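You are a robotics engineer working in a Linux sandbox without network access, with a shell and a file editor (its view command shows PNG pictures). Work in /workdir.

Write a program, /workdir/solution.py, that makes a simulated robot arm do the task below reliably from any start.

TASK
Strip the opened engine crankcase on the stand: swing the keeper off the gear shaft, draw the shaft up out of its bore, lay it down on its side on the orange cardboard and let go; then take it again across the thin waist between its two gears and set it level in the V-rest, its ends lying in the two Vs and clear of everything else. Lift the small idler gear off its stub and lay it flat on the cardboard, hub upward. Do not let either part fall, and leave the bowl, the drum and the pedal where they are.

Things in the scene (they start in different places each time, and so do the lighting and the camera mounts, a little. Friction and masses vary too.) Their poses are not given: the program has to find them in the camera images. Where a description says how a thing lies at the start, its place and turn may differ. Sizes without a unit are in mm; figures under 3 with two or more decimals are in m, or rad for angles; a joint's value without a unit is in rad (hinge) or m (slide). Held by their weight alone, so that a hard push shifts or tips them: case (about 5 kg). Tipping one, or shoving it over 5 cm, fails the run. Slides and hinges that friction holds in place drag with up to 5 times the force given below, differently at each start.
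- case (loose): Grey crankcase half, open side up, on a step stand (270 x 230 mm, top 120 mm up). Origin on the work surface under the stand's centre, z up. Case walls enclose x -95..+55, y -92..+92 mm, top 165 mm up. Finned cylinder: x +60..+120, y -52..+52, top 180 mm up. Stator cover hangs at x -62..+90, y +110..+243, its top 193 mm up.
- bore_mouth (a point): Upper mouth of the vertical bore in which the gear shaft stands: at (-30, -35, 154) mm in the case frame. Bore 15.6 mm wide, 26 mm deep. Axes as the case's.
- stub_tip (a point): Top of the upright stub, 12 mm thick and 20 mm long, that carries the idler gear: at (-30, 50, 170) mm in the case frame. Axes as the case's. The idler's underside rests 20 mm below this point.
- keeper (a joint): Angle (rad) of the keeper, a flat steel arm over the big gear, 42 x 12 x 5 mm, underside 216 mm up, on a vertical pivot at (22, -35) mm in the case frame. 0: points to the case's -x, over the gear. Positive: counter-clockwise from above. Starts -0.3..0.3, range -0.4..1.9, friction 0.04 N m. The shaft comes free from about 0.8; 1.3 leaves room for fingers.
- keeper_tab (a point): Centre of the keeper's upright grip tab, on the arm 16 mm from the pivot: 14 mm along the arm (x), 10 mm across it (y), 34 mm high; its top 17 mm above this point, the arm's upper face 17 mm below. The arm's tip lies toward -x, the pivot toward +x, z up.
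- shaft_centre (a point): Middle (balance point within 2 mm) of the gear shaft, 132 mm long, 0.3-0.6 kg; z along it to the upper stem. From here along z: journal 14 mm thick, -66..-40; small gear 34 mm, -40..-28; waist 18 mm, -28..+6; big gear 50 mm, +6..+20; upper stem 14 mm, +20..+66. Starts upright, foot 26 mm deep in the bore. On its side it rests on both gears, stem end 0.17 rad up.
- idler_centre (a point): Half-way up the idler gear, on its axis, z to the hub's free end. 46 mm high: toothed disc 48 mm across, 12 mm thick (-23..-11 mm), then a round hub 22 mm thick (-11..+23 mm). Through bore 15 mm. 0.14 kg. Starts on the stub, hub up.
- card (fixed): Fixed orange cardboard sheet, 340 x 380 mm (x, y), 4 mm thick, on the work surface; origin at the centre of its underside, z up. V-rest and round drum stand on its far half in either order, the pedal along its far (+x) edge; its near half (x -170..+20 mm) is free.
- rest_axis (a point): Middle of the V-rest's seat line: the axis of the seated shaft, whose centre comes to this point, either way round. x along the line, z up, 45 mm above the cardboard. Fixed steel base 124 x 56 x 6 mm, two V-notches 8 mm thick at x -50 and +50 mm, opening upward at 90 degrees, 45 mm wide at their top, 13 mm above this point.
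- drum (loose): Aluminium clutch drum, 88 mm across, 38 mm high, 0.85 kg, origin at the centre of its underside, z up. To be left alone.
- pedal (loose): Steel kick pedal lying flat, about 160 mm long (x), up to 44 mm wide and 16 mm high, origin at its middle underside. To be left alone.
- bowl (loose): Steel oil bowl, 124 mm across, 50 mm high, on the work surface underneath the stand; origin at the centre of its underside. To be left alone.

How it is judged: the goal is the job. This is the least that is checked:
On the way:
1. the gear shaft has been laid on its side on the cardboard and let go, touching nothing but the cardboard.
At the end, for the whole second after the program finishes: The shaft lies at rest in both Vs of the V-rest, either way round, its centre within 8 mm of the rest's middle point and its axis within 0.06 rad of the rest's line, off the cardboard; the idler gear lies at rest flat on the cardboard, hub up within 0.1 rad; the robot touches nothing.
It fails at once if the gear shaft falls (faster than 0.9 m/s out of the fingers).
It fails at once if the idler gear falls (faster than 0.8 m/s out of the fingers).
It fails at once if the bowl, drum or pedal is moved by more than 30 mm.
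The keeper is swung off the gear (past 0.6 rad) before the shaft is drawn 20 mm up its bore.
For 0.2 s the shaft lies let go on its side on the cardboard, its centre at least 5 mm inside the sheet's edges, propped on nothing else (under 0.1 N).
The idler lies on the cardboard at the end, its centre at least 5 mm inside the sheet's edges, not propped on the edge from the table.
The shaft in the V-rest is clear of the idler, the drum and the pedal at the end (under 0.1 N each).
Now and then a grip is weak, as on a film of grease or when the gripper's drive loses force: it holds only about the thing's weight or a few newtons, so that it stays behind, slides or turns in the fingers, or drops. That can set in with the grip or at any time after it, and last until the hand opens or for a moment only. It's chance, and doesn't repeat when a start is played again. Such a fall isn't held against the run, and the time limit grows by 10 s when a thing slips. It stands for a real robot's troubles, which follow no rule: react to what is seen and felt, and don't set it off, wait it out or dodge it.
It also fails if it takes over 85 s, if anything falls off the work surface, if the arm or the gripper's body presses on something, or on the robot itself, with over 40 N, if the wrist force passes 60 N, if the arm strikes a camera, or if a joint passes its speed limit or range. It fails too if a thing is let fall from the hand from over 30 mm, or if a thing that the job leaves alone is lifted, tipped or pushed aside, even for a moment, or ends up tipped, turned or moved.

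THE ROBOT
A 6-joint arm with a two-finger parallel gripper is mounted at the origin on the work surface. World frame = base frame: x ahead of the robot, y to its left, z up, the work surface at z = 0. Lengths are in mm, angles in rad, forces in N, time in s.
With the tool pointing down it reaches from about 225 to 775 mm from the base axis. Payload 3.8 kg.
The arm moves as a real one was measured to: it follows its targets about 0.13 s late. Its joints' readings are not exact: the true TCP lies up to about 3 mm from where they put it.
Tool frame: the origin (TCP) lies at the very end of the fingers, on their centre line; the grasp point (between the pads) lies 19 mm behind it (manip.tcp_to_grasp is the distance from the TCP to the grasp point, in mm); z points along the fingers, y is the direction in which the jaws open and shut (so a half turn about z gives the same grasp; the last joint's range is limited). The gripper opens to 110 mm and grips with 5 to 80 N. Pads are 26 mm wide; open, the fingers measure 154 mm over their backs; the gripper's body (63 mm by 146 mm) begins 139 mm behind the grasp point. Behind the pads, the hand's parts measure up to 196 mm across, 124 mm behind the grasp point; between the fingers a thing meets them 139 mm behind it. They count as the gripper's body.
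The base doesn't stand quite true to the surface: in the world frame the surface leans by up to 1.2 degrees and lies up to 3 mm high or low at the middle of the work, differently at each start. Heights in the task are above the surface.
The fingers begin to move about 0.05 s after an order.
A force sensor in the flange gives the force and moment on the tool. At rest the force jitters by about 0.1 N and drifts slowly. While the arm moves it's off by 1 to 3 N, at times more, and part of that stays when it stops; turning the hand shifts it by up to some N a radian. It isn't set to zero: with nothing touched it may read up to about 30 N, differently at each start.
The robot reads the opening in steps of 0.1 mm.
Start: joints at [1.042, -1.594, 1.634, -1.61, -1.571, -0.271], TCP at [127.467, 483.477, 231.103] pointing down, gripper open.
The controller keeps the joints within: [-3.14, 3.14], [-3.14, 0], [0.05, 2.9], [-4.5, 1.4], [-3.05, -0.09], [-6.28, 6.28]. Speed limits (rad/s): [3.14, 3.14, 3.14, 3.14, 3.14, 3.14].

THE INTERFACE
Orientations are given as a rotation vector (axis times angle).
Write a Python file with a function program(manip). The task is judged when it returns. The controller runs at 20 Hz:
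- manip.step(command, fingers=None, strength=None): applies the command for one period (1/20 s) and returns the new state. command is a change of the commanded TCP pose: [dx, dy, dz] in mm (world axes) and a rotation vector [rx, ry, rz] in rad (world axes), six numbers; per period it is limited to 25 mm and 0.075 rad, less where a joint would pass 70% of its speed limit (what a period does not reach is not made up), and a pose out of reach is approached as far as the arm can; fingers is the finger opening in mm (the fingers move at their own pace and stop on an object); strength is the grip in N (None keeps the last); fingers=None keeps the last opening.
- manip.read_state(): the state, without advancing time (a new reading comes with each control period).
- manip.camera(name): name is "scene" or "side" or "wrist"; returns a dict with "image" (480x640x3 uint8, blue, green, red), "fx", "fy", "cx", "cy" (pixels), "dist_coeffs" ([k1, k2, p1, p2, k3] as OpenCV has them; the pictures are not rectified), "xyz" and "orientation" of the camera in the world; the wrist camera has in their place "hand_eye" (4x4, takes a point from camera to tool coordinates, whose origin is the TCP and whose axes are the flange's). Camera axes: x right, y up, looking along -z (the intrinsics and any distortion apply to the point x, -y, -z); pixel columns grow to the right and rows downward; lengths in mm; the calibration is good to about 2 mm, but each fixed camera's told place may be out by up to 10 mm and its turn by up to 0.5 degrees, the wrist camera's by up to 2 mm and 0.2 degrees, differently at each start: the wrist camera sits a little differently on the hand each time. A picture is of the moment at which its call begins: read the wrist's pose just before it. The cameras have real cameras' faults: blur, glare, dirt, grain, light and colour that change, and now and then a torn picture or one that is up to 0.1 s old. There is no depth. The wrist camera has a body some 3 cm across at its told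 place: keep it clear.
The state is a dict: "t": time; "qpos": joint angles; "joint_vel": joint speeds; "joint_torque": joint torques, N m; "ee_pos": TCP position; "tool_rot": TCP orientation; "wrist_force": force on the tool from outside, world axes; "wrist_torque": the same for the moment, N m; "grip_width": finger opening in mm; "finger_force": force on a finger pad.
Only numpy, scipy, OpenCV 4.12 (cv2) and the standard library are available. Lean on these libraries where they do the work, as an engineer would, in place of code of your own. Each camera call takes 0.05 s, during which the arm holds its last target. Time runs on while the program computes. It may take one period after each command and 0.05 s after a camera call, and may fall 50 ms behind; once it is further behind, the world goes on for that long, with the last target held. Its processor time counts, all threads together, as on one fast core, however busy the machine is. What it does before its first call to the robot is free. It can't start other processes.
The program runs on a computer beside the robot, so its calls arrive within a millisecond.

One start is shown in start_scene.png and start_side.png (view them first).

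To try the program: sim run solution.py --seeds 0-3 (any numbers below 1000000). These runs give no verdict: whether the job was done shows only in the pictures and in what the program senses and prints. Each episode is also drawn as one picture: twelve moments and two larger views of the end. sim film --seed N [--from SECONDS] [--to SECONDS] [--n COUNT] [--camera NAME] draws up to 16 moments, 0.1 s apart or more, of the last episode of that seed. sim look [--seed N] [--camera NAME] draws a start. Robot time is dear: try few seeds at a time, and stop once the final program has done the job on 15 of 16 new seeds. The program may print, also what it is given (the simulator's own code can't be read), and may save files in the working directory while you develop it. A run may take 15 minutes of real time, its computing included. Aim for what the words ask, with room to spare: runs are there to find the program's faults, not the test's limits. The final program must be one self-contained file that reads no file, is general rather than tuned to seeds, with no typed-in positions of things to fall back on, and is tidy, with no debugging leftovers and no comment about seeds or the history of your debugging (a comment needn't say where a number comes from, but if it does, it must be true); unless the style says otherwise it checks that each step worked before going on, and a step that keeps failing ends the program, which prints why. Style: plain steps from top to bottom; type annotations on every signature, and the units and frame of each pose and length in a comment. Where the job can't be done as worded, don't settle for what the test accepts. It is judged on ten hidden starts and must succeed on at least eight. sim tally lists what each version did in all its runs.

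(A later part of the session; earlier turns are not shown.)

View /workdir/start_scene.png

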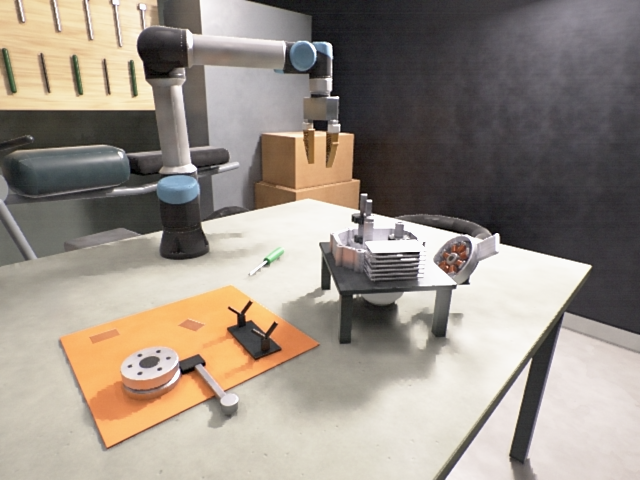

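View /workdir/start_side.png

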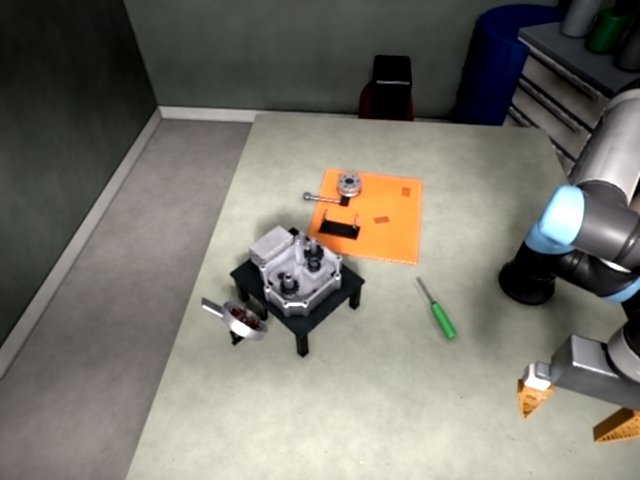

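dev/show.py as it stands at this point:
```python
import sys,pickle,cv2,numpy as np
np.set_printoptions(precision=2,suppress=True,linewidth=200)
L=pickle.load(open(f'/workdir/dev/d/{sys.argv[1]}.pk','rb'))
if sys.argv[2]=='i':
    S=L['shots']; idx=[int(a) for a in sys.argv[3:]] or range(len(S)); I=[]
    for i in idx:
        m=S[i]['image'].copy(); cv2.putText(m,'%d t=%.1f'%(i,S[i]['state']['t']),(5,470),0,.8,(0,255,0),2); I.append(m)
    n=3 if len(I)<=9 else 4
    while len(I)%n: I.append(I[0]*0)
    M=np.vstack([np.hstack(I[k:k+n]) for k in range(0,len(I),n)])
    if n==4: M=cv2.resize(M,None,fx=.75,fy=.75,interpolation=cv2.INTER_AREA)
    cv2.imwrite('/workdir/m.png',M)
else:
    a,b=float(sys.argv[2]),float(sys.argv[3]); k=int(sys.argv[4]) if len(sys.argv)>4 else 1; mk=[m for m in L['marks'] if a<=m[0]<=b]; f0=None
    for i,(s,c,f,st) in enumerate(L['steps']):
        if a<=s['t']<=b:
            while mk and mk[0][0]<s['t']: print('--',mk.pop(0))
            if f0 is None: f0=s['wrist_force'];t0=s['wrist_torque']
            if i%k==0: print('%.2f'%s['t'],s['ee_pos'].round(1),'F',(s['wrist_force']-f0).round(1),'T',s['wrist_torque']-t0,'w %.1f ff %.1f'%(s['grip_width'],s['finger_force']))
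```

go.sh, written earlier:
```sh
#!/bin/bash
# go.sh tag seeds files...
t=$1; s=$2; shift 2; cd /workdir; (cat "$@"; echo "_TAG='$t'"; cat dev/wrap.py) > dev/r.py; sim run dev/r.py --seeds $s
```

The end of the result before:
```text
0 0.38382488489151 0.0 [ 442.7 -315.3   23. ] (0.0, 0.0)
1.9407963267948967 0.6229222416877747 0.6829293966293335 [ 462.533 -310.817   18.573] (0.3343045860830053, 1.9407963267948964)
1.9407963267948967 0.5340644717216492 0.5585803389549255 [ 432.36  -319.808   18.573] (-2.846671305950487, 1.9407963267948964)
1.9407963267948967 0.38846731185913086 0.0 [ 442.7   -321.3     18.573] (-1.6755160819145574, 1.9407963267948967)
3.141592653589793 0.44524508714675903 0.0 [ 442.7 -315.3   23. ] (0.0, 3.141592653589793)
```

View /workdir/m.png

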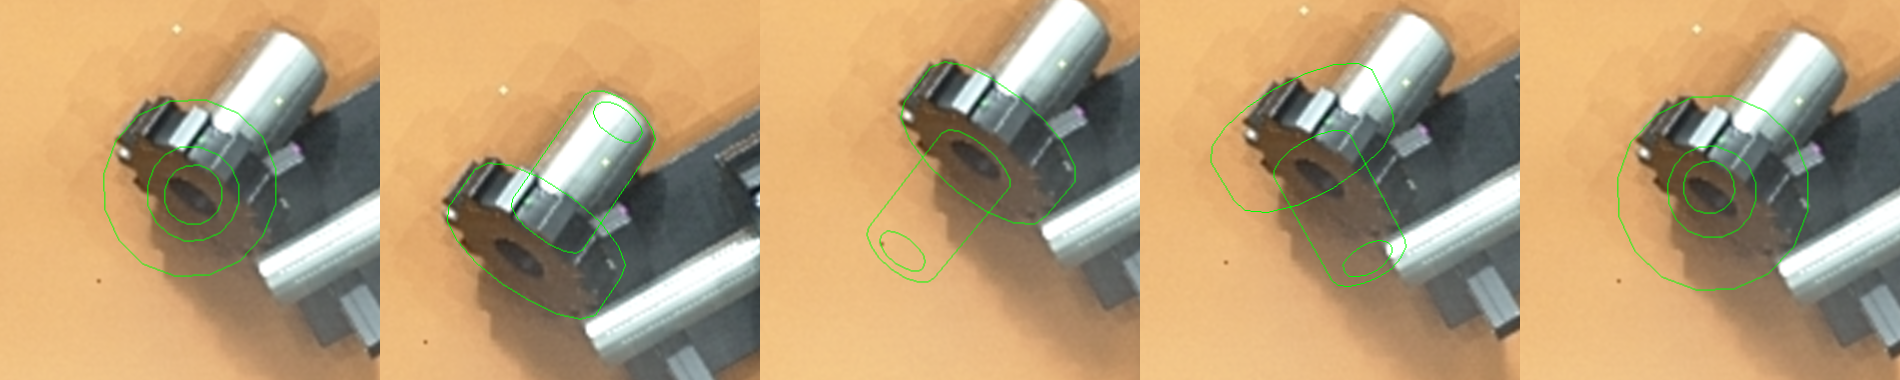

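```bash
cd /workdir; rm dev/d/c_*; echo "_FAULTS=[(2,1.7,'drop')]" > dev/f.py; dev/go.sh h 13 solution.py dev/f.py | grep -v drawn;  echo "_FAULTS=[(3,3.0,'drop')]" > dev/f.py; dev/go.sh h 14 solution.py dev/f.py| grep -v drawn; echo "_FAULTS=[(4,2.85,'drop')]" > dev/f.py; dev/go.sh h 15-16 solution.py dev/f.py
```

```text
seed 13: ran (69.78 s, 2.33 s of it while the program computed)
  peaks (forces smoothed over 0.04 s; joint_speed as a share of its limit): {'wrist_N': 20.16, 'joint_speed': 0.47}
  printed:
    6.0 DBG case [567.83  317.621   3.213] [ 0.002  0.004 -0.079] [-2.533  0.41 ] -0.09999999999999976
    16.6 DBG slide 0 10.0 79.98861595988274
    16.9 INJECT drop [540.01  273.632 273.167]
    17.3 laying the shaft on the cardboard: the part slipped out of the fingers
    20.9 DBG newcomer 0.0020251344 [611.98  377.322  26.586]
    25.6 DBG measure [0.43, 0.27, 0.27, 0.25, 0.23] 0.4379826784133911 [537.959 283.009 192.449] (-0.3156831182576646, 0.005454392584748704)
    29.2 DBG slide 0 10.0 79.99175772070885
    36.2 DBG floor 7.671184403177151 6.585851994368195 0.0
    39.5 DBG measure [0.74] 0.7420357465744019 [ 373.69  -144.648   27.907] (-1.6754077852473261, 1.4723928002910556)
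    41.8 DBG rest 0.8588432669639587 [ 531.584 -238.835   49.515] 0.09363937826460614
    42.9 DBG waist 0.7374519109725952 [0.098 0.803 0.   ]
    46.5 DBG slide 0 14.0 69.99263782797925
    50.6 DBG down [ 0.081  0.879 -1.921]
    52.5 DBG seated 0.8086916208267212 1.2237127318483658 -0.32242009115731207 -0.0006149758555009445
    60.5 DBG slide 0 18.375 49.99380695019556
    65.1 DBG down [ 0.336 -0.257  1.616]
    68.5 DBG measure [0.72, 0.61, 0.58, 0.61, 0.61] 0.7192289233207703 [ 376.55  -101.13    28.979] (0.0, 0.0)
    68.5 Done: the shaft is in the V-rest and the idler on the cardboard.
    log h_254
1 run
seed 14: ran (69.97 s, 2.17 s of it while the program computed)
  peaks (forces smoothed over 0.04 s; joint_speed as a share of its limit): {'wrist_N': 11.89, 'joint_speed': 0.56}
  printed:
    5.5 DBG case [506.522 153.353  -1.476] [-0.008 -0.008  0.344] [-1.468 -0.339] -0.19999999999999984
    15.9 DBG slide 0 10.0 79.96802596841007
    22.8 DBG floor 5.277150238770304 5.683632981732127 0.0
    26.4 DBG measure [0.76] 0.7581826448440552 [ 440.204 -302.812   26.349] (-1.5363859467313203, 1.4092473701811772)
    28.7 DBG rest 0.8648430109024048 [ 592.061 -379.803   48.453] 2.8476123874103743
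    29.9 DBG waist 0.7480958104133606 [0.515 1.276 0.   ]
    33.5 DBG slide 0 14.0 70.00209883321077
    35.0 INJECT drop [ 506.034 -329.383   93.908]
    35.5 seating the shaft: the part slipped out of the fingers
    38.7 DBG newcomer 0.3004924 [ 518.112 -300.538   24.349]
    42.7 DBG measure [0.73] 0.7418217062950134 [ 526.472 -299.077   25.921] (-1.9192303384375233, 1.4844652518060721)
    43.6 DBG waist 0.7462312579154968 [-0.12   0.844  0.   ]
    47.2 DBG slide 0 14.0 69.92776238170336
    51.1 DBG down [0.329 0.885 2.138]
    53.0 DBG seated 0.8234843015670776 -0.5048873076252676 -0.5533654959516525 -0.002135309499314087
    60.8 DBG slide 0 18.5 49.986904652141675
    65.3 DBG down [ 0.211 -0.207  0.653]
    68.7 DBG measure [0.76, 0.5, 0.62, 0.47, 0.63] 0.7610704302787781 [ 438.784 -258.624   27.28 ] (0.0, 0.0)
    68.7 Done: the shaft is in the V-rest and the idler on the cardboard.
    log h_8532
1 run
seed 15: ran (69.5 s, 2.1 s of it while the program computed)
  peaks (forces smoothed over 0.04 s; joint_speed as a share of its limit): {'wrist_N': 19.52, 'joint_speed': 0.56}
  printed:
    6.4 DBG case [535.061 355.529   3.762] [ 0.009 -0.001 -0.438] [ 0.965 -0.483] -0.1599999999999998
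    17.3 DBG slide 0 10.0 79.98513291589916
    24.5 DBG floor 1.7391246976987276 3.925707360760818 0.0
    27.9 DBG measure [0.73] 0.7478221654891968 [ 446.928 -116.397   22.034] (-1.6192487666914546, 1.4701844905026844)
    30.2 DBG rest 0.8719785809516907 [ 607.139 -212.792   41.842] 0.19474881364208302
    31.4 DBG waist 0.7490395903587341 [0.019 1.532 0.   ]
    35.0 DBG slide 0 14.0 69.99958366155624
    38.7 DBG down [-0.061  0.73   1.595]
    40.6 DBG seated 0.8084728717803955 0.7771269743619769 -0.03021359843864957 0.0060441096853884446
    48.8 DBG slide 0 18.375 49.99828351014003
    50.3 INJECT drop [491.995 179.417 292.067]
    50.7 moving the idler: the part slipped out of the fingers
    53.6 DBG newcomer 0.31021485 [531.922  12.459  20.034]
    58.0 DBG measure [0.73, 0.6, 0.6, 0.46, 0.59] 0.7296693921089172 [538.775   9.934  24.786] (0.0, 0.0)
    61.5 DBG slide 0 18.5 50.00021204865334
    64.8 DBG down [ 0.413 -0.227  0.248]
    68.2 DBG measure [0.73, 0.58, 0.58, 0.59, 0.59] 0.727607786655426 [451.306 -72.211  22.367] (0.0, 0.0)
    68.2 Done: the shaft is in the V-rest and the idler on the cardboard.
    log h_9480
seed 16: ran (65.95 s, 2.1 s of it while the program computed)
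  peaks (forces smoothed over 0.04 s; joint_speed as a share of its limit): {'wrist_N': 11.86, 'joint_speed': 0.56}
  printed:
    5.6 DBG case [464.416 286.901   1.233] [-0.006  0.008  0.17 ] [-1.268 -1.404] 0.24000000000000055
    15.7 DBG slide 0 10.0 79.97738183476031
    22.5 DBG floor 9.105143307535556 7.535826291499815 0.0
    25.9 DBG measure [0.74] 0.7367452383041382 [ 467.542 -205.382   30.622] (-1.468926002165676, 1.3946957590236813)
    28.1 DBG rest 0.8859304785728455 [ 607.771 -257.641   52.542] 0.2128374466379881
    29.2 DBG waist 0.7277088165283203 [-0.193  1.8    0.   ]
    32.8 DBG slide 0 14.0 69.99286472797394
    36.7 DBG down [-0.176  0.898  1.15 ]
    38.6 DBG seated 0.8202052116394043 0.8453759703522792 -0.493841680694743 -0.005208215533314559
    46.2 DBG slide 0 18.5 49.990822422905694
    47.6 INJECT drop [443.033 119.086 289.289]
    48.1 moving the idler: the part slipped out of the fingers
    50.6 DBG newcomer 0.29296178 [450.074   1.649  28.622]
    54.2 DBG measure [0.62, 0.51, 0.4, 0.48, 0.47] 0.6177679896354675 [451.315   1.405  29.624] (0.0, 0.0)
    57.7 DBG slide 0 16.375 49.998757327857675
    61.2 DBG down [ 0.198 -0.117 -0.869]
    64.6 DBG measure [0.75, 0.61, 0.47, 0.61, 0.61] 0.7514889240264893 [ 461.095 -160.436   31.622] (0.0, 0.0)
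    64.6 Done: the shaft is in the V-rest and the idler on the cardboard.
    log h_2433
seed 15 drawn, picture: /workdir/pics/film_28_15.png
seed 16 drawn, picture: /workdir/pics/film_28_16.png
2 run
```

```bash
cd /workdir; rm dev/d/[de]_*; cat > dev/topple.py <<'E'
def program(manip):
    job=Job(Hand(manip)); h=job.hand
    job.survey_bench(); job.survey_case(); job.take_overview()
    idler=job.idler*at(yaw=tangent(job.idler.translation)-yaw_of(job.idler)); grasp=tool([0,0,-5],0)
    job.travel(at(z=45)*idler*grasp,fingers=44); h.edge_to(idler*grasp); job.pick(IDLER,idler,22,50)
    spot=job.card.apply([-85,-40,40])
    job.travel(at(*spot,tangent(spot)+_YAW)*at(z=40)*grasp,20); h.move(at(*spot,tangent(spot))*at(lean=-1.0)*at(yaw=_YAW*0)*grasp) if False else None
    h.move(at(*spot,tangent(spot))*at(lean=-1.35)*grasp); h.pause(.3); h.release(50); h.pause(1); h.rise_to(150); job.idler=None
    if _DOWN:
        i=job.measure(IDLER,job.hunt(),[0,IDLER_LYING,np.pi],'xyzt'); yaw,lean=axis_of(i)
        g=i.inv()*handy(tool(i.apply([0,0,-17]),yaw,0.5,9))
        job.travel(at(z=45)*i*g,fingers=70); h.edge_to(i*g); job.pick(IDLER,i,48,50)
        spot=job.card.apply([-85,-40,23]); job.set_down([at(*spot,tangent(spot)+t,np.pi)*g for t in (0,np.pi)],20); h.release(70)
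    print('--- set up')
    for k in range(4):
        try:
            if k: h.empty()
            job.move_idler(); print('done'); break
        except Failure as f: print(f)
E
echo "_YAW=0;_DOWN=True" > dev/f.py; dev/go.sh i 17-18 solution.py dev/topple.py dev/f.py; echo "_FAULTS=[(2,2.3,'drop')]" > dev/f.py; dev/go.sh j 19-20 solution.py dev/f.py
```

```text
seed 17: stopped at 17.41 s: the arm or the gripper's body pressed on something with over 40 N (arm wrist2 on case_c0) (17.41 s, 0.46 s of it while the program computed)
  peaks (forces smoothed over 0.04 s; joint_speed as a share of its limit): {'wrist_N': 9.59, 'joint_speed': 0.49}
  printed:
    5.9 DBG case [594.192 129.031   4.53 ] [ 0.011 -0.007  0.095] [-1.27   1.393] -0.1399999999999998
    13.0 DBG slide 0 18.375 49.986996835559694
seed 18: ran (65.41 s, 2.36 s of it while the program computed)
  peaks (forces smoothed over 0.04 s; joint_speed as a share of its limit): {'wrist_N': 10.05, 'joint_speed': 0.57}
  printed:
    6.5 DBG case [584.679 303.513   3.139] [ 0.01  -0.011 -0.435] [-1.659 -1.287] -0.23999999999999988
    13.6 DBG slide 0 18.375 49.99980977175056
    23.5 DBG newcomer 0.27492723 [ 446.824 -303.733   22.134]
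    27.1 DBG measure [0.44, 0.72, 0.6, 0.54] 0.7234272956848145 [ 462.894 -296.963   20.394] (0.9084552116412032, 1.9407963267948962)
    30.6 DBG slide 0 42.375 50.003432051719706
    34.4 DBG down [ 0.094 -0.218  1.019]
    34.8 --- set up
    37.5 DBG newcomer 0.37577027 [ 436.831 -321.226   22.134]
    41.2 DBG measure [0.51, 0.5, 0.63, 0.49, 0.8] 0.8034663200378418 [ 447.144 -313.701   24.046] (0.0729347865944103, 3.141592653589793)
    44.8 DBG slide 0 42.375 50.00010355417082
    48.7 DBG down [ 0.057 -0.117  0.547]
    52.0 DBG measure [0.51, 0.68, 0.48, 0.58, 0.6] 0.6814520955085754 [ 448.121 -244.062   21.642] (-2.0663854174696024, 1.9407963267948967)
    52.0 the idler does not yet lie flat on the cardboard
    56.5 DBG slide 0 42.375 49.997245530830696
    60.6 DBG down [ 0.058 -0.21   0.817]
    64.1 DBG measure [0.74, 0.59, 0.59, 0.59, 0.61] 0.7362370491027832 [ 451.362 -233.589   27.426] (0.0, 0.0)
    64.1 done
    log i_7391
seed 17 drawn, picture: /workdir/pics/film_30_17.png
seed 18 drawn, picture: /workdir/pics/film_30_18.png
2 run
seed 19: ran (42.53 s, 2.13 s of it while the program computed)
  peaks (forces smoothed over 0.04 s; joint_speed as a share of its limit): {'wrist_N': 57.49, 'joint_speed': 0.47}
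  printed:
    6.3 DBG case [626.159 265.678   3.005] [ 0.01  -0.011 -0.256] [-0.302  0.245] 0.1800000000000005
    16.6 DBG slide 0 10.0 79.9784309277311
    17.4 INJECT drop [584.529 220.392 371.254]
    17.9 laying the shaft on the cardboard: the part slipped out of the fingers
    21.4 DBG newcomer 0.25628442 [552.325 300.373  20.989]
    26.2 DBG measure [0.01, 0.21, 0.18, 0.2, 0.18, 0.23, 0.19] 0.233719140291214 [522.783 193.623 174.896] (2.891690086950523, 1.1587685972771276)
    26.2 laying the shaft on the cardboard: the part is not where it was looked for
    29.8 DBG newcomer 0.2376229 [554.835 297.898  20.989]
    34.5 DBG measure [0.0, 0.21, 0.21, 0.25, 0.2, 0.2, 0.19] 0.2523398995399475 [534.101 199.005 150.792] (-3.0204909871181123, 1.3642817295761205)
    36.9 DBG waist 0.2058931589126587 [ 2.851 -2.144  0.   ]
    38.0 laying the shaft on the cardboard: the hand met something on its way
    40.1 DBG waist 0.22237741947174072 [ 3.033 -3.347  0.   ]
    41.2 laying the shaft on the cardboard: the hand met something on its way
    41.2 Stopped: laying the shaft on the cardboard failed 4 times.
    log j_9160
seed 20: ran (69.9 s, 2.45 s of it while the program computed)
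  peaks (forces smoothed over 0.04 s; joint_speed as a share of its limit): {'wrist_N': 14.58, 'joint_speed': 0.56}
  printed:
    6.0 DBG case [461.56  314.699  -3.83 ] [-0.01  -0.007 -0.16 ] [-1.13  -0.355] -0.19999999999999984
    16.9 DBG slide -4 6.375000000000001 80.00165947945789
    17.8 INJECT drop [430.293 265.898 365.862]
    18.1 laying the shaft on the cardboard: the part slipped out of the fingers
    21.4 DBG newcomer 0.17570116 [450.392 129.151  25.809]
    25.1 DBG measure [0.49] 0.5160892009735107 [445.797 127.651  20.574] (-1.461278056927708, 1.484657071771124)
    26.0 DBG waist 0.5120293498039246 [-0.353  0.261  0.   ]
    30.8 DBG slide 0 10.75 70.01153881747086
    35.3 DBG down [ 0.214 -0.157 -0.093]
    38.6 DBG measure [0.76] 0.7637192606925964 [ 480.85  -194.438   27.482] (-1.4632615378266685, 1.414174796031971)
    41.0 DBG rest 0.839400053024292 [610.426 -76.646  49.479] -0.07331869056563146
    42.2 DBG waist 0.7470443248748779 [0.02  1.177 0.   ]
    45.8 DBG slide 0 10.75 69.48958776869404
    49.6 DBG down [-0.333  0.583 10.023]
    52.7 DBG seated 0.7998658418655396 -0.7180706281787934 -0.4215250643999333 0.0008259276549187975
    60.0 DBG slide 0 16.5 49.99979515010864
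    64.8 DBG down [ 0.331 -0.216  0.993]
    68.6 DBG measure [0.74, 0.47, 0.61, 0.46, 0.6] 0.7430222630500793 [ 477.582 -161.661   28.738] (0.0, 0.0)
    68.6 Done: the shaft is in the V-rest and the idler on the cardboard.
    log j_8092
seed 19 drawn, picture: /workdir/pics/film_32_19.png
seed 20 drawn, picture: /workdir/pics/film_32_20.png
2 run
```

```bash
cd /workdir; python3 dev/show.py j_9160 i 6 7 8 9 10 11; cp m.png m2.png;  python3 dev/show.py j_8092 i 4 5 8 9 -9 -8 -7;  python3 dev/show.py j_8092 44 51.2 3; python3 dev/show.py j_8092 15.3 16.9 1;  python3 dev/show.py j_9160 37.4 38.3
```

View /workdir/m2.png

View /workdir/m.png

```text
44.13 [ 479.9 -184.4   14.1] F [-1.4  0.7 -0.3] T [-0.02  0.01  0.  ] w 60.0 ff 0.0
44.28 [ 479.9 -184.8   12. ] F [-0.8  0.5 -0.2] T [-0.01  0.01  0.01] w 60.0 ff 0.0
44.43 [ 480.  -184.8   11.8] F [-0.6  0.6  0.1] T [0.   0.01 0.01] w 34.0 ff 0.0
44.58 [ 480.  -184.8   11.8] F [-0.9  0.9 -0.2] T [ 0.   -0.09  0.01] w 10.8 ff 69.6
44.73 [ 480.  -184.8   11.8] F [-1.   1.1 -0.1] T [ 0.01 -0.08  0.01] w 10.8 ff 69.6
45.03 [ 480.  -184.8   11.8] F [-0.7  0.8 -0.4] T [-0.03 -0.12  0.03] w 10.8 ff 69.6
45.18 [ 479.5 -184.5   13.5] F [-0.5  1.7 -5.6] T [ 0.34  0.03 -0.02] w 10.8 ff 69.5
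45.33 [ 479.6 -184.4   20.3] F [-1.1  1.  -5.1] T [ 0.29  0.02 -0.02] w 10.8 ff 69.5
45.48 [ 479.7 -184.5   25.5] F [-0.5  1.  -5.3] T [ 0.27 -0.01  0.01] w 10.8 ff 69.5
45.63 [ 479.6 -184.4   26.3] F [-0.6  0.7 -5.7] T [ 0.28 -0.01 -0.02] w 10.8 ff 69.5
-- (45.7833, 'DBG slide 0 10.75 69.48958776869404')
45.93 [ 479.3 -184.2   28.8] F [-0.4  0.4 -8. ] T [ 0.38  0.02 -0.  ] w 10.8 ff 69.5
46.08 [ 479.4 -184.3   47.4] F [ 0.   1.  -5.3] T [ 0.3   0.01 -0.02] w 10.8 ff 70.3
46.23 [ 479.8 -184.6   75.2] F [-2.   1.4 -4.7] T [ 0.23  0.   -0.01] w 10.9 ff 70.0
46.38 [ 480.1 -184.6   92.3] F [-2.1  0.3 -3.7] T [ 0.2   0.05 -0.01] w 10.9 ff 70.0
46.53 [ 482.  -182.6   94.8] F [-1.4  1.4 -4.8] T [ 0.23  0.12 -0.03] w 10.9 ff 70.0
46.68 [ 488.5 -177.6   95. ] F [-1.9 -0.  -5.5] T [ 0.22  0.03 -0.02] w 10.9 ff 70.0
46.83 [ 498.9 -169.7   95. ] F [-1.1  0.1 -6. ] T [ 0.19 -0.04 -0.05] w 10.9 ff 70.0
46.98 [ 512.4 -159.5   95. ] F [-0.3  0.3 -4.2] T [ 0.13 -0.13 -0.09] w 10.9 ff 70.0
47.13 [ 527.9 -147.7   95.1] F [-0.3  0.1 -4.6] T [ 0.08 -0.19 -0.12] w 10.9 ff 70.0
47.28 [ 544.5 -135.1   95. ] F [ 1.7  0.1 -4.7] T [-0.01 -0.26 -0.18] w 10.9 ff 70.0
47.43 [ 561.4 -122.1   95. ] F [ 2.3  0.2 -4.7] T [-0.11 -0.31 -0.19] w 10.9 ff 70.0
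47.58 [ 577.8 -109.7   95. ] F [ 3.8 -0.1 -4.4] T [-0.2  -0.33 -0.24] w 10.9 ff 70.0
47.73 [592.6 -98.4  95. ] F [ 4.7 -0.5 -3.8] T [-0.27 -0.32 -0.29] w 10.9 ff 70.0
47.88 [604.9 -88.9  94.9] F [ 4.7  0.1 -3.6] T [-0.32 -0.3  -0.3 ] w 10.9 ff 70.0
48.03 [614.  -81.9  95. ] F [ 4.9 -0.6 -4.6] T [-0.39 -0.29 -0.3 ] w 10.9 ff 70.0
48.18 [618.8 -78.2  94.9] F [ 5.6 -1.  -4.5] T [-0.41 -0.26 -0.33] w 10.9 ff 70.0
48.33 [620.2 -77.4  89.2] F [ 5.3 -2.1 -2.3] T [-0.45 -0.21 -0.32] w 10.9 ff 70.0
48.48 [620.1 -77.3  72.5] F [ 4.  -0.6 -5.1] T [-0.47 -0.22 -0.3 ] w 10.9 ff 70.0
48.63 [619.8 -77.2  63.9] F [ 5.3 -1.3 -5.2] T [-0.47 -0.17 -0.31] w 10.9 ff 70.0
48.78 [620.  -77.3  63. ] F [ 4.7 -1.2 -4.4] T [-0.47 -0.2  -0.29] w 10.9 ff 70.0
48.93 [620.1 -77.3  60.3] F [ 4.8 -1.4 -3.7] T [-0.46 -0.19 -0.29] w 10.9 ff 70.0
49.08 [620.  -77.3  55.7] F [ 4.7 -1.6 -4. ] T [-0.48 -0.19 -0.31] w 10.9 ff 70.0
49.23 [620.1 -77.3  50.9] F [ 5.7 -0.5 -3.5] T [-0.24 -0.13 -0.37] w 10.9 ff 70.0
49.38 [620.2 -77.   46.3] F [ 5.7  1.9 -0.2] T [ 0.47  0.04 -0.49] w 10.8 ff 70.0
49.53 [620.  -76.8  45. ] F [ 4.5  2.2 -0.6] T [ 0.7   0.39 -0.53] w 10.8 ff 70.1
-- (49.5833, 'DBG down [-0.333  0.583 10.023]')
49.68 [620.1 -77.1  45.8] F [ 5.8  0.5 -3.2] T [-0.06 -0.18 -0.42] w 15.5 ff 10.0
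49.83 [620.1 -77.1  45.9] F [ 5.9  0.4 -3.1] T [-0.04 -0.2  -0.4 ] w 15.5 ff 10.0
49.98 [620.1 -77.1  45.9] F [ 5.8  0.7 -2.9] T [-0.03 -0.16 -0.4 ] w 15.5 ff 10.0
50.13 [620.2 -77.1  44.6] F [ 6.   0.5 -2.6] T [-0.06 -0.2  -0.4 ] w 15.5 ff 10.0
50.28 [620.2 -77.1  42.5] F [ 6.1  0.4 -2.1] T [-0.07 -0.18 -0.39] w 15.5 ff 10.0
50.43 [620.2 -77.1  40.4] F [ 5.3 -0.1 -1.7] T [-0.03 -0.21 -0.37] w 15.5 ff 10.0
50.58 [620.5 -76.7  38.5] F [3.8 4.8 6.4] T [ 1.66  0.37 -0.32] w 15.5 ff 10.0
50.73 [620.5 -76.3  38.2] F [4.9 5.6 3.1] T [ 1.81 -0.03 -0.31] w 15.5 ff 10.0
50.88 [620.5 -76.4  38.5] F [6.  4.2 1.7] T [ 1.51 -0.33 -0.33] w 15.9 ff 8.0
51.03 [620.4 -77.3  38.5] F [ 4.8 -1.2  0.9] T [-0.47 -0.15 -0.29] w 37.6 ff 0.0
51.18 [620.4 -77.4  38.5] F [ 5.3 -1.3  0.6] T [-0.43 -0.12 -0.31] w 44.6 ff 0.0
15.32 [429.8 276.8 228.3] F [0. 0. 0.] T [0. 0. 0.] w 38.0 ff 0.0
15.37 [429.8 276.8 227.5] F [ 0.1 -0.2  0.6] T [-0.02 -0.01  0.  ] w 38.0 ff 0.0
15.42 [429.8 276.8 227.2] F [0.1 0.2 0.3] T [-0.03 -0.02  0.  ] w 38.0 ff 0.0
15.47 [429.9 276.8 227.1] F [-0.2  0.   0.6] T [-0.04 -0.01 -0.01] w 38.0 ff 0.0
15.52 [429.9 276.8 227. ] F [-0.3  0.   0.4] T [-0.04 -0.01 -0.01] w 28.9 ff 0.0
15.57 [429.9 276.8 226.9] F [-4.3 -1.5  0.9] T [-0.53  0.63 -0.75] w 12.8 ff 3.0
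15.62 [429.9 276.8 227. ] F [0.  0.1 0.4] T [ 0.05 -0.22  0.12] w 10.0 ff 80.0
15.67 [429.9 276.8 227. ] F [0.1 0.1 0.8] T [ 0.03 -0.21  0.1 ] w 10.0 ff 80.0
15.72 [429.9 276.8 227. ] F [0.1 0.4 0.8] T [ 0.01 -0.21  0.1 ] w 10.0 ff 80.0
15.77 [429.9 276.8 227. ] F [0.1 0.  0.8] T [-0.05 -0.21  0.06] w 8.2 ff 60.3
15.82 [429.9 276.8 227. ] F [-0.3  0.2  0.8] T [-0.08 -0.09 -0.02] w 10.2 ff 23.7
15.87 [429.9 276.8 227. ] F [-0.3  0.   0.9] T [-0.07 -0.07 -0.02] w 10.5 ff 21.1
15.92 [429.9 276.8 226.9] F [-0.4 -0.1  0.9] T [-0.09 -0.08 -0.02] w 10.6 ff 20.8
16.12 [429.9 276.8 227. ] F [-0.3  0.1  0.8] T [-0.03 -0.06 -0.01] w 10.6 ff 20.8
16.17 [429.8 276.8 227.1] F [ 0.2  0.2 -1.7] T [0.34 0.04 0.03] w 10.6 ff 20.8
16.22 [429.8 276.8 227.7] F [ 0.6  0.1 -2.1] T [0.33 0.03 0.04] w 10.5 ff 20.8
16.27 [429.8 276.8 229. ] F [ 0.3 -0.1 -1.6] T [0.3  0.01 0.04] w 10.5 ff 20.8
16.32 [429.6 276.9 230.6] F [-0.7  0.  -5.5] T [1.1  0.49 0.  ] w 6.5 ff 80.0
16.37 [429.5 276.9 232.9] F [ 0.6 -0.6 -5.5] T [0.97 0.41 0.03] w 6.4 ff 80.0
16.42 [429.5 276.9 235.4] F [ 0.3 -1.4 -4.8] T [0.93 0.43 0.03] w 6.4 ff 80.0
16.47 [429.6 277.  237.7] F [-0.1 -0.3 -4.9] T [0.89 0.39 0.01] w 6.4 ff 80.0
16.52 [429.6 277.  239.5] F [-0.2 -0.5 -3.9] T [0.89 0.39 0.01] w 6.4 ff 80.0
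16.57 [429.6 277.  240.5] F [ 0.5 -0.5 -4.2] T [0.89 0.4  0.03] w 6.4 ff 80.0
16.62 [429.6 277.  241. ] F [ 0.4 -0.  -4.7] T [0.93 0.42 0.02] w 6.4 ff 80.0
16.67 [429.5 277.  241.2] F [ 0.4  0.  -4.8] T [0.96 0.42 0.02] w 6.4 ff 80.0
16.72 [429.5 277.  241.3] F [ 0.4  0.1 -4.9] T [0.96 0.42 0.03] w 6.4 ff 80.0
37.43 [546.5 197.8 271.9] F [0. 0. 0.] T [0. 0. 0.] w 60.0 ff 0.0
37.48 [550.  198.6 270.4] F [-0.8 -0.3  1. ] T [-0.02  0.11 -0.  ] w 60.0 ff 0.0
37.53 [551.9 199.  267.9] F [-1.4 -0.   1.9] T [-0.04  0.23 -0.  ] w 60.0 ff 0.0
37.58 [552.6 199.2 263.2] F [-0.5  0.4  1.3] T [-0.07  0.32  0.01] w 60.0 ff 0.0
37.63 [553.  199.3 256. ] F [-1.9 -0.1  1.4] T [-0.07  0.33  0.01] w 60.0 ff 0.0
37.68 [553.2 199.4 246.7] F [-2.6  0.5  0.9] T [-0.06  0.34  0.  ] w 60.0 ff 0.0
37.73 [553.3 199.4 235.9] F [-3.3 -0.6  0.3] T [-0.07  0.34 -0.01] w 60.0 ff 0.0
37.78 [553.3 199.5 224.3] F [-4.   0.2 -0. ] T [-0.07  0.31 -0.  ] w 60.0 ff 0.0
37.83 [553.2 199.5 212.7] F [-2.6  0.2 -0.4] T [-0.06  0.29 -0.01] w 60.0 ff 0.0
37.88 [553.  199.6 202.1] F [-3.4  1.7  3.2] T [ 0.44  0.73 -0.08] w 60.0 ff 2.7
37.93 [554.1 200.4 194.3] F [ 8.  10.1 39.4] T [ 4.35 -0.66 -0.87] w 60.0 ff 21.0
37.98 [555.4 201.9 190.4] F [11.2 19.  53.6] T [ 7.61 -0.99 -1.44] w 60.6 ff 29.5
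-- (37.9833, 'laying the shaft on the cardboard: the hand met something on its way')
38.03 [555.6 202.5 191.7] F [ 7.7 16.5 25.1] T [ 5.89 -1.66 -1.16] w 60.9 ff 15.6
38.08 [555.1 201.9 195. ] F [ 1.4  8.  11.6] T [ 2.66 -0.54 -0.57] w 60.4 ff 6.6
38.13 [554.8 201.3 197.1] F [0.6 4.9 6.1] T [ 1.71 -0.36 -0.35] w 60.1 ff 3.8
38.18 [554.7 201.1 198. ] F [-0.   4.   3.8] T [ 1.37 -0.21 -0.3 ] w 60.1 ff 2.9
38.23 [554.6 200.9 198.3] F [-0.7  3.9  3.3] T [ 1.23 -0.2  -0.28] w 60.0 ff 2.5
38.28 [554.5 200.9 198.5] F [-0.6  4.2  2.9] T [ 1.19 -0.19 -0.25] w 60.0 ff 2.4
```

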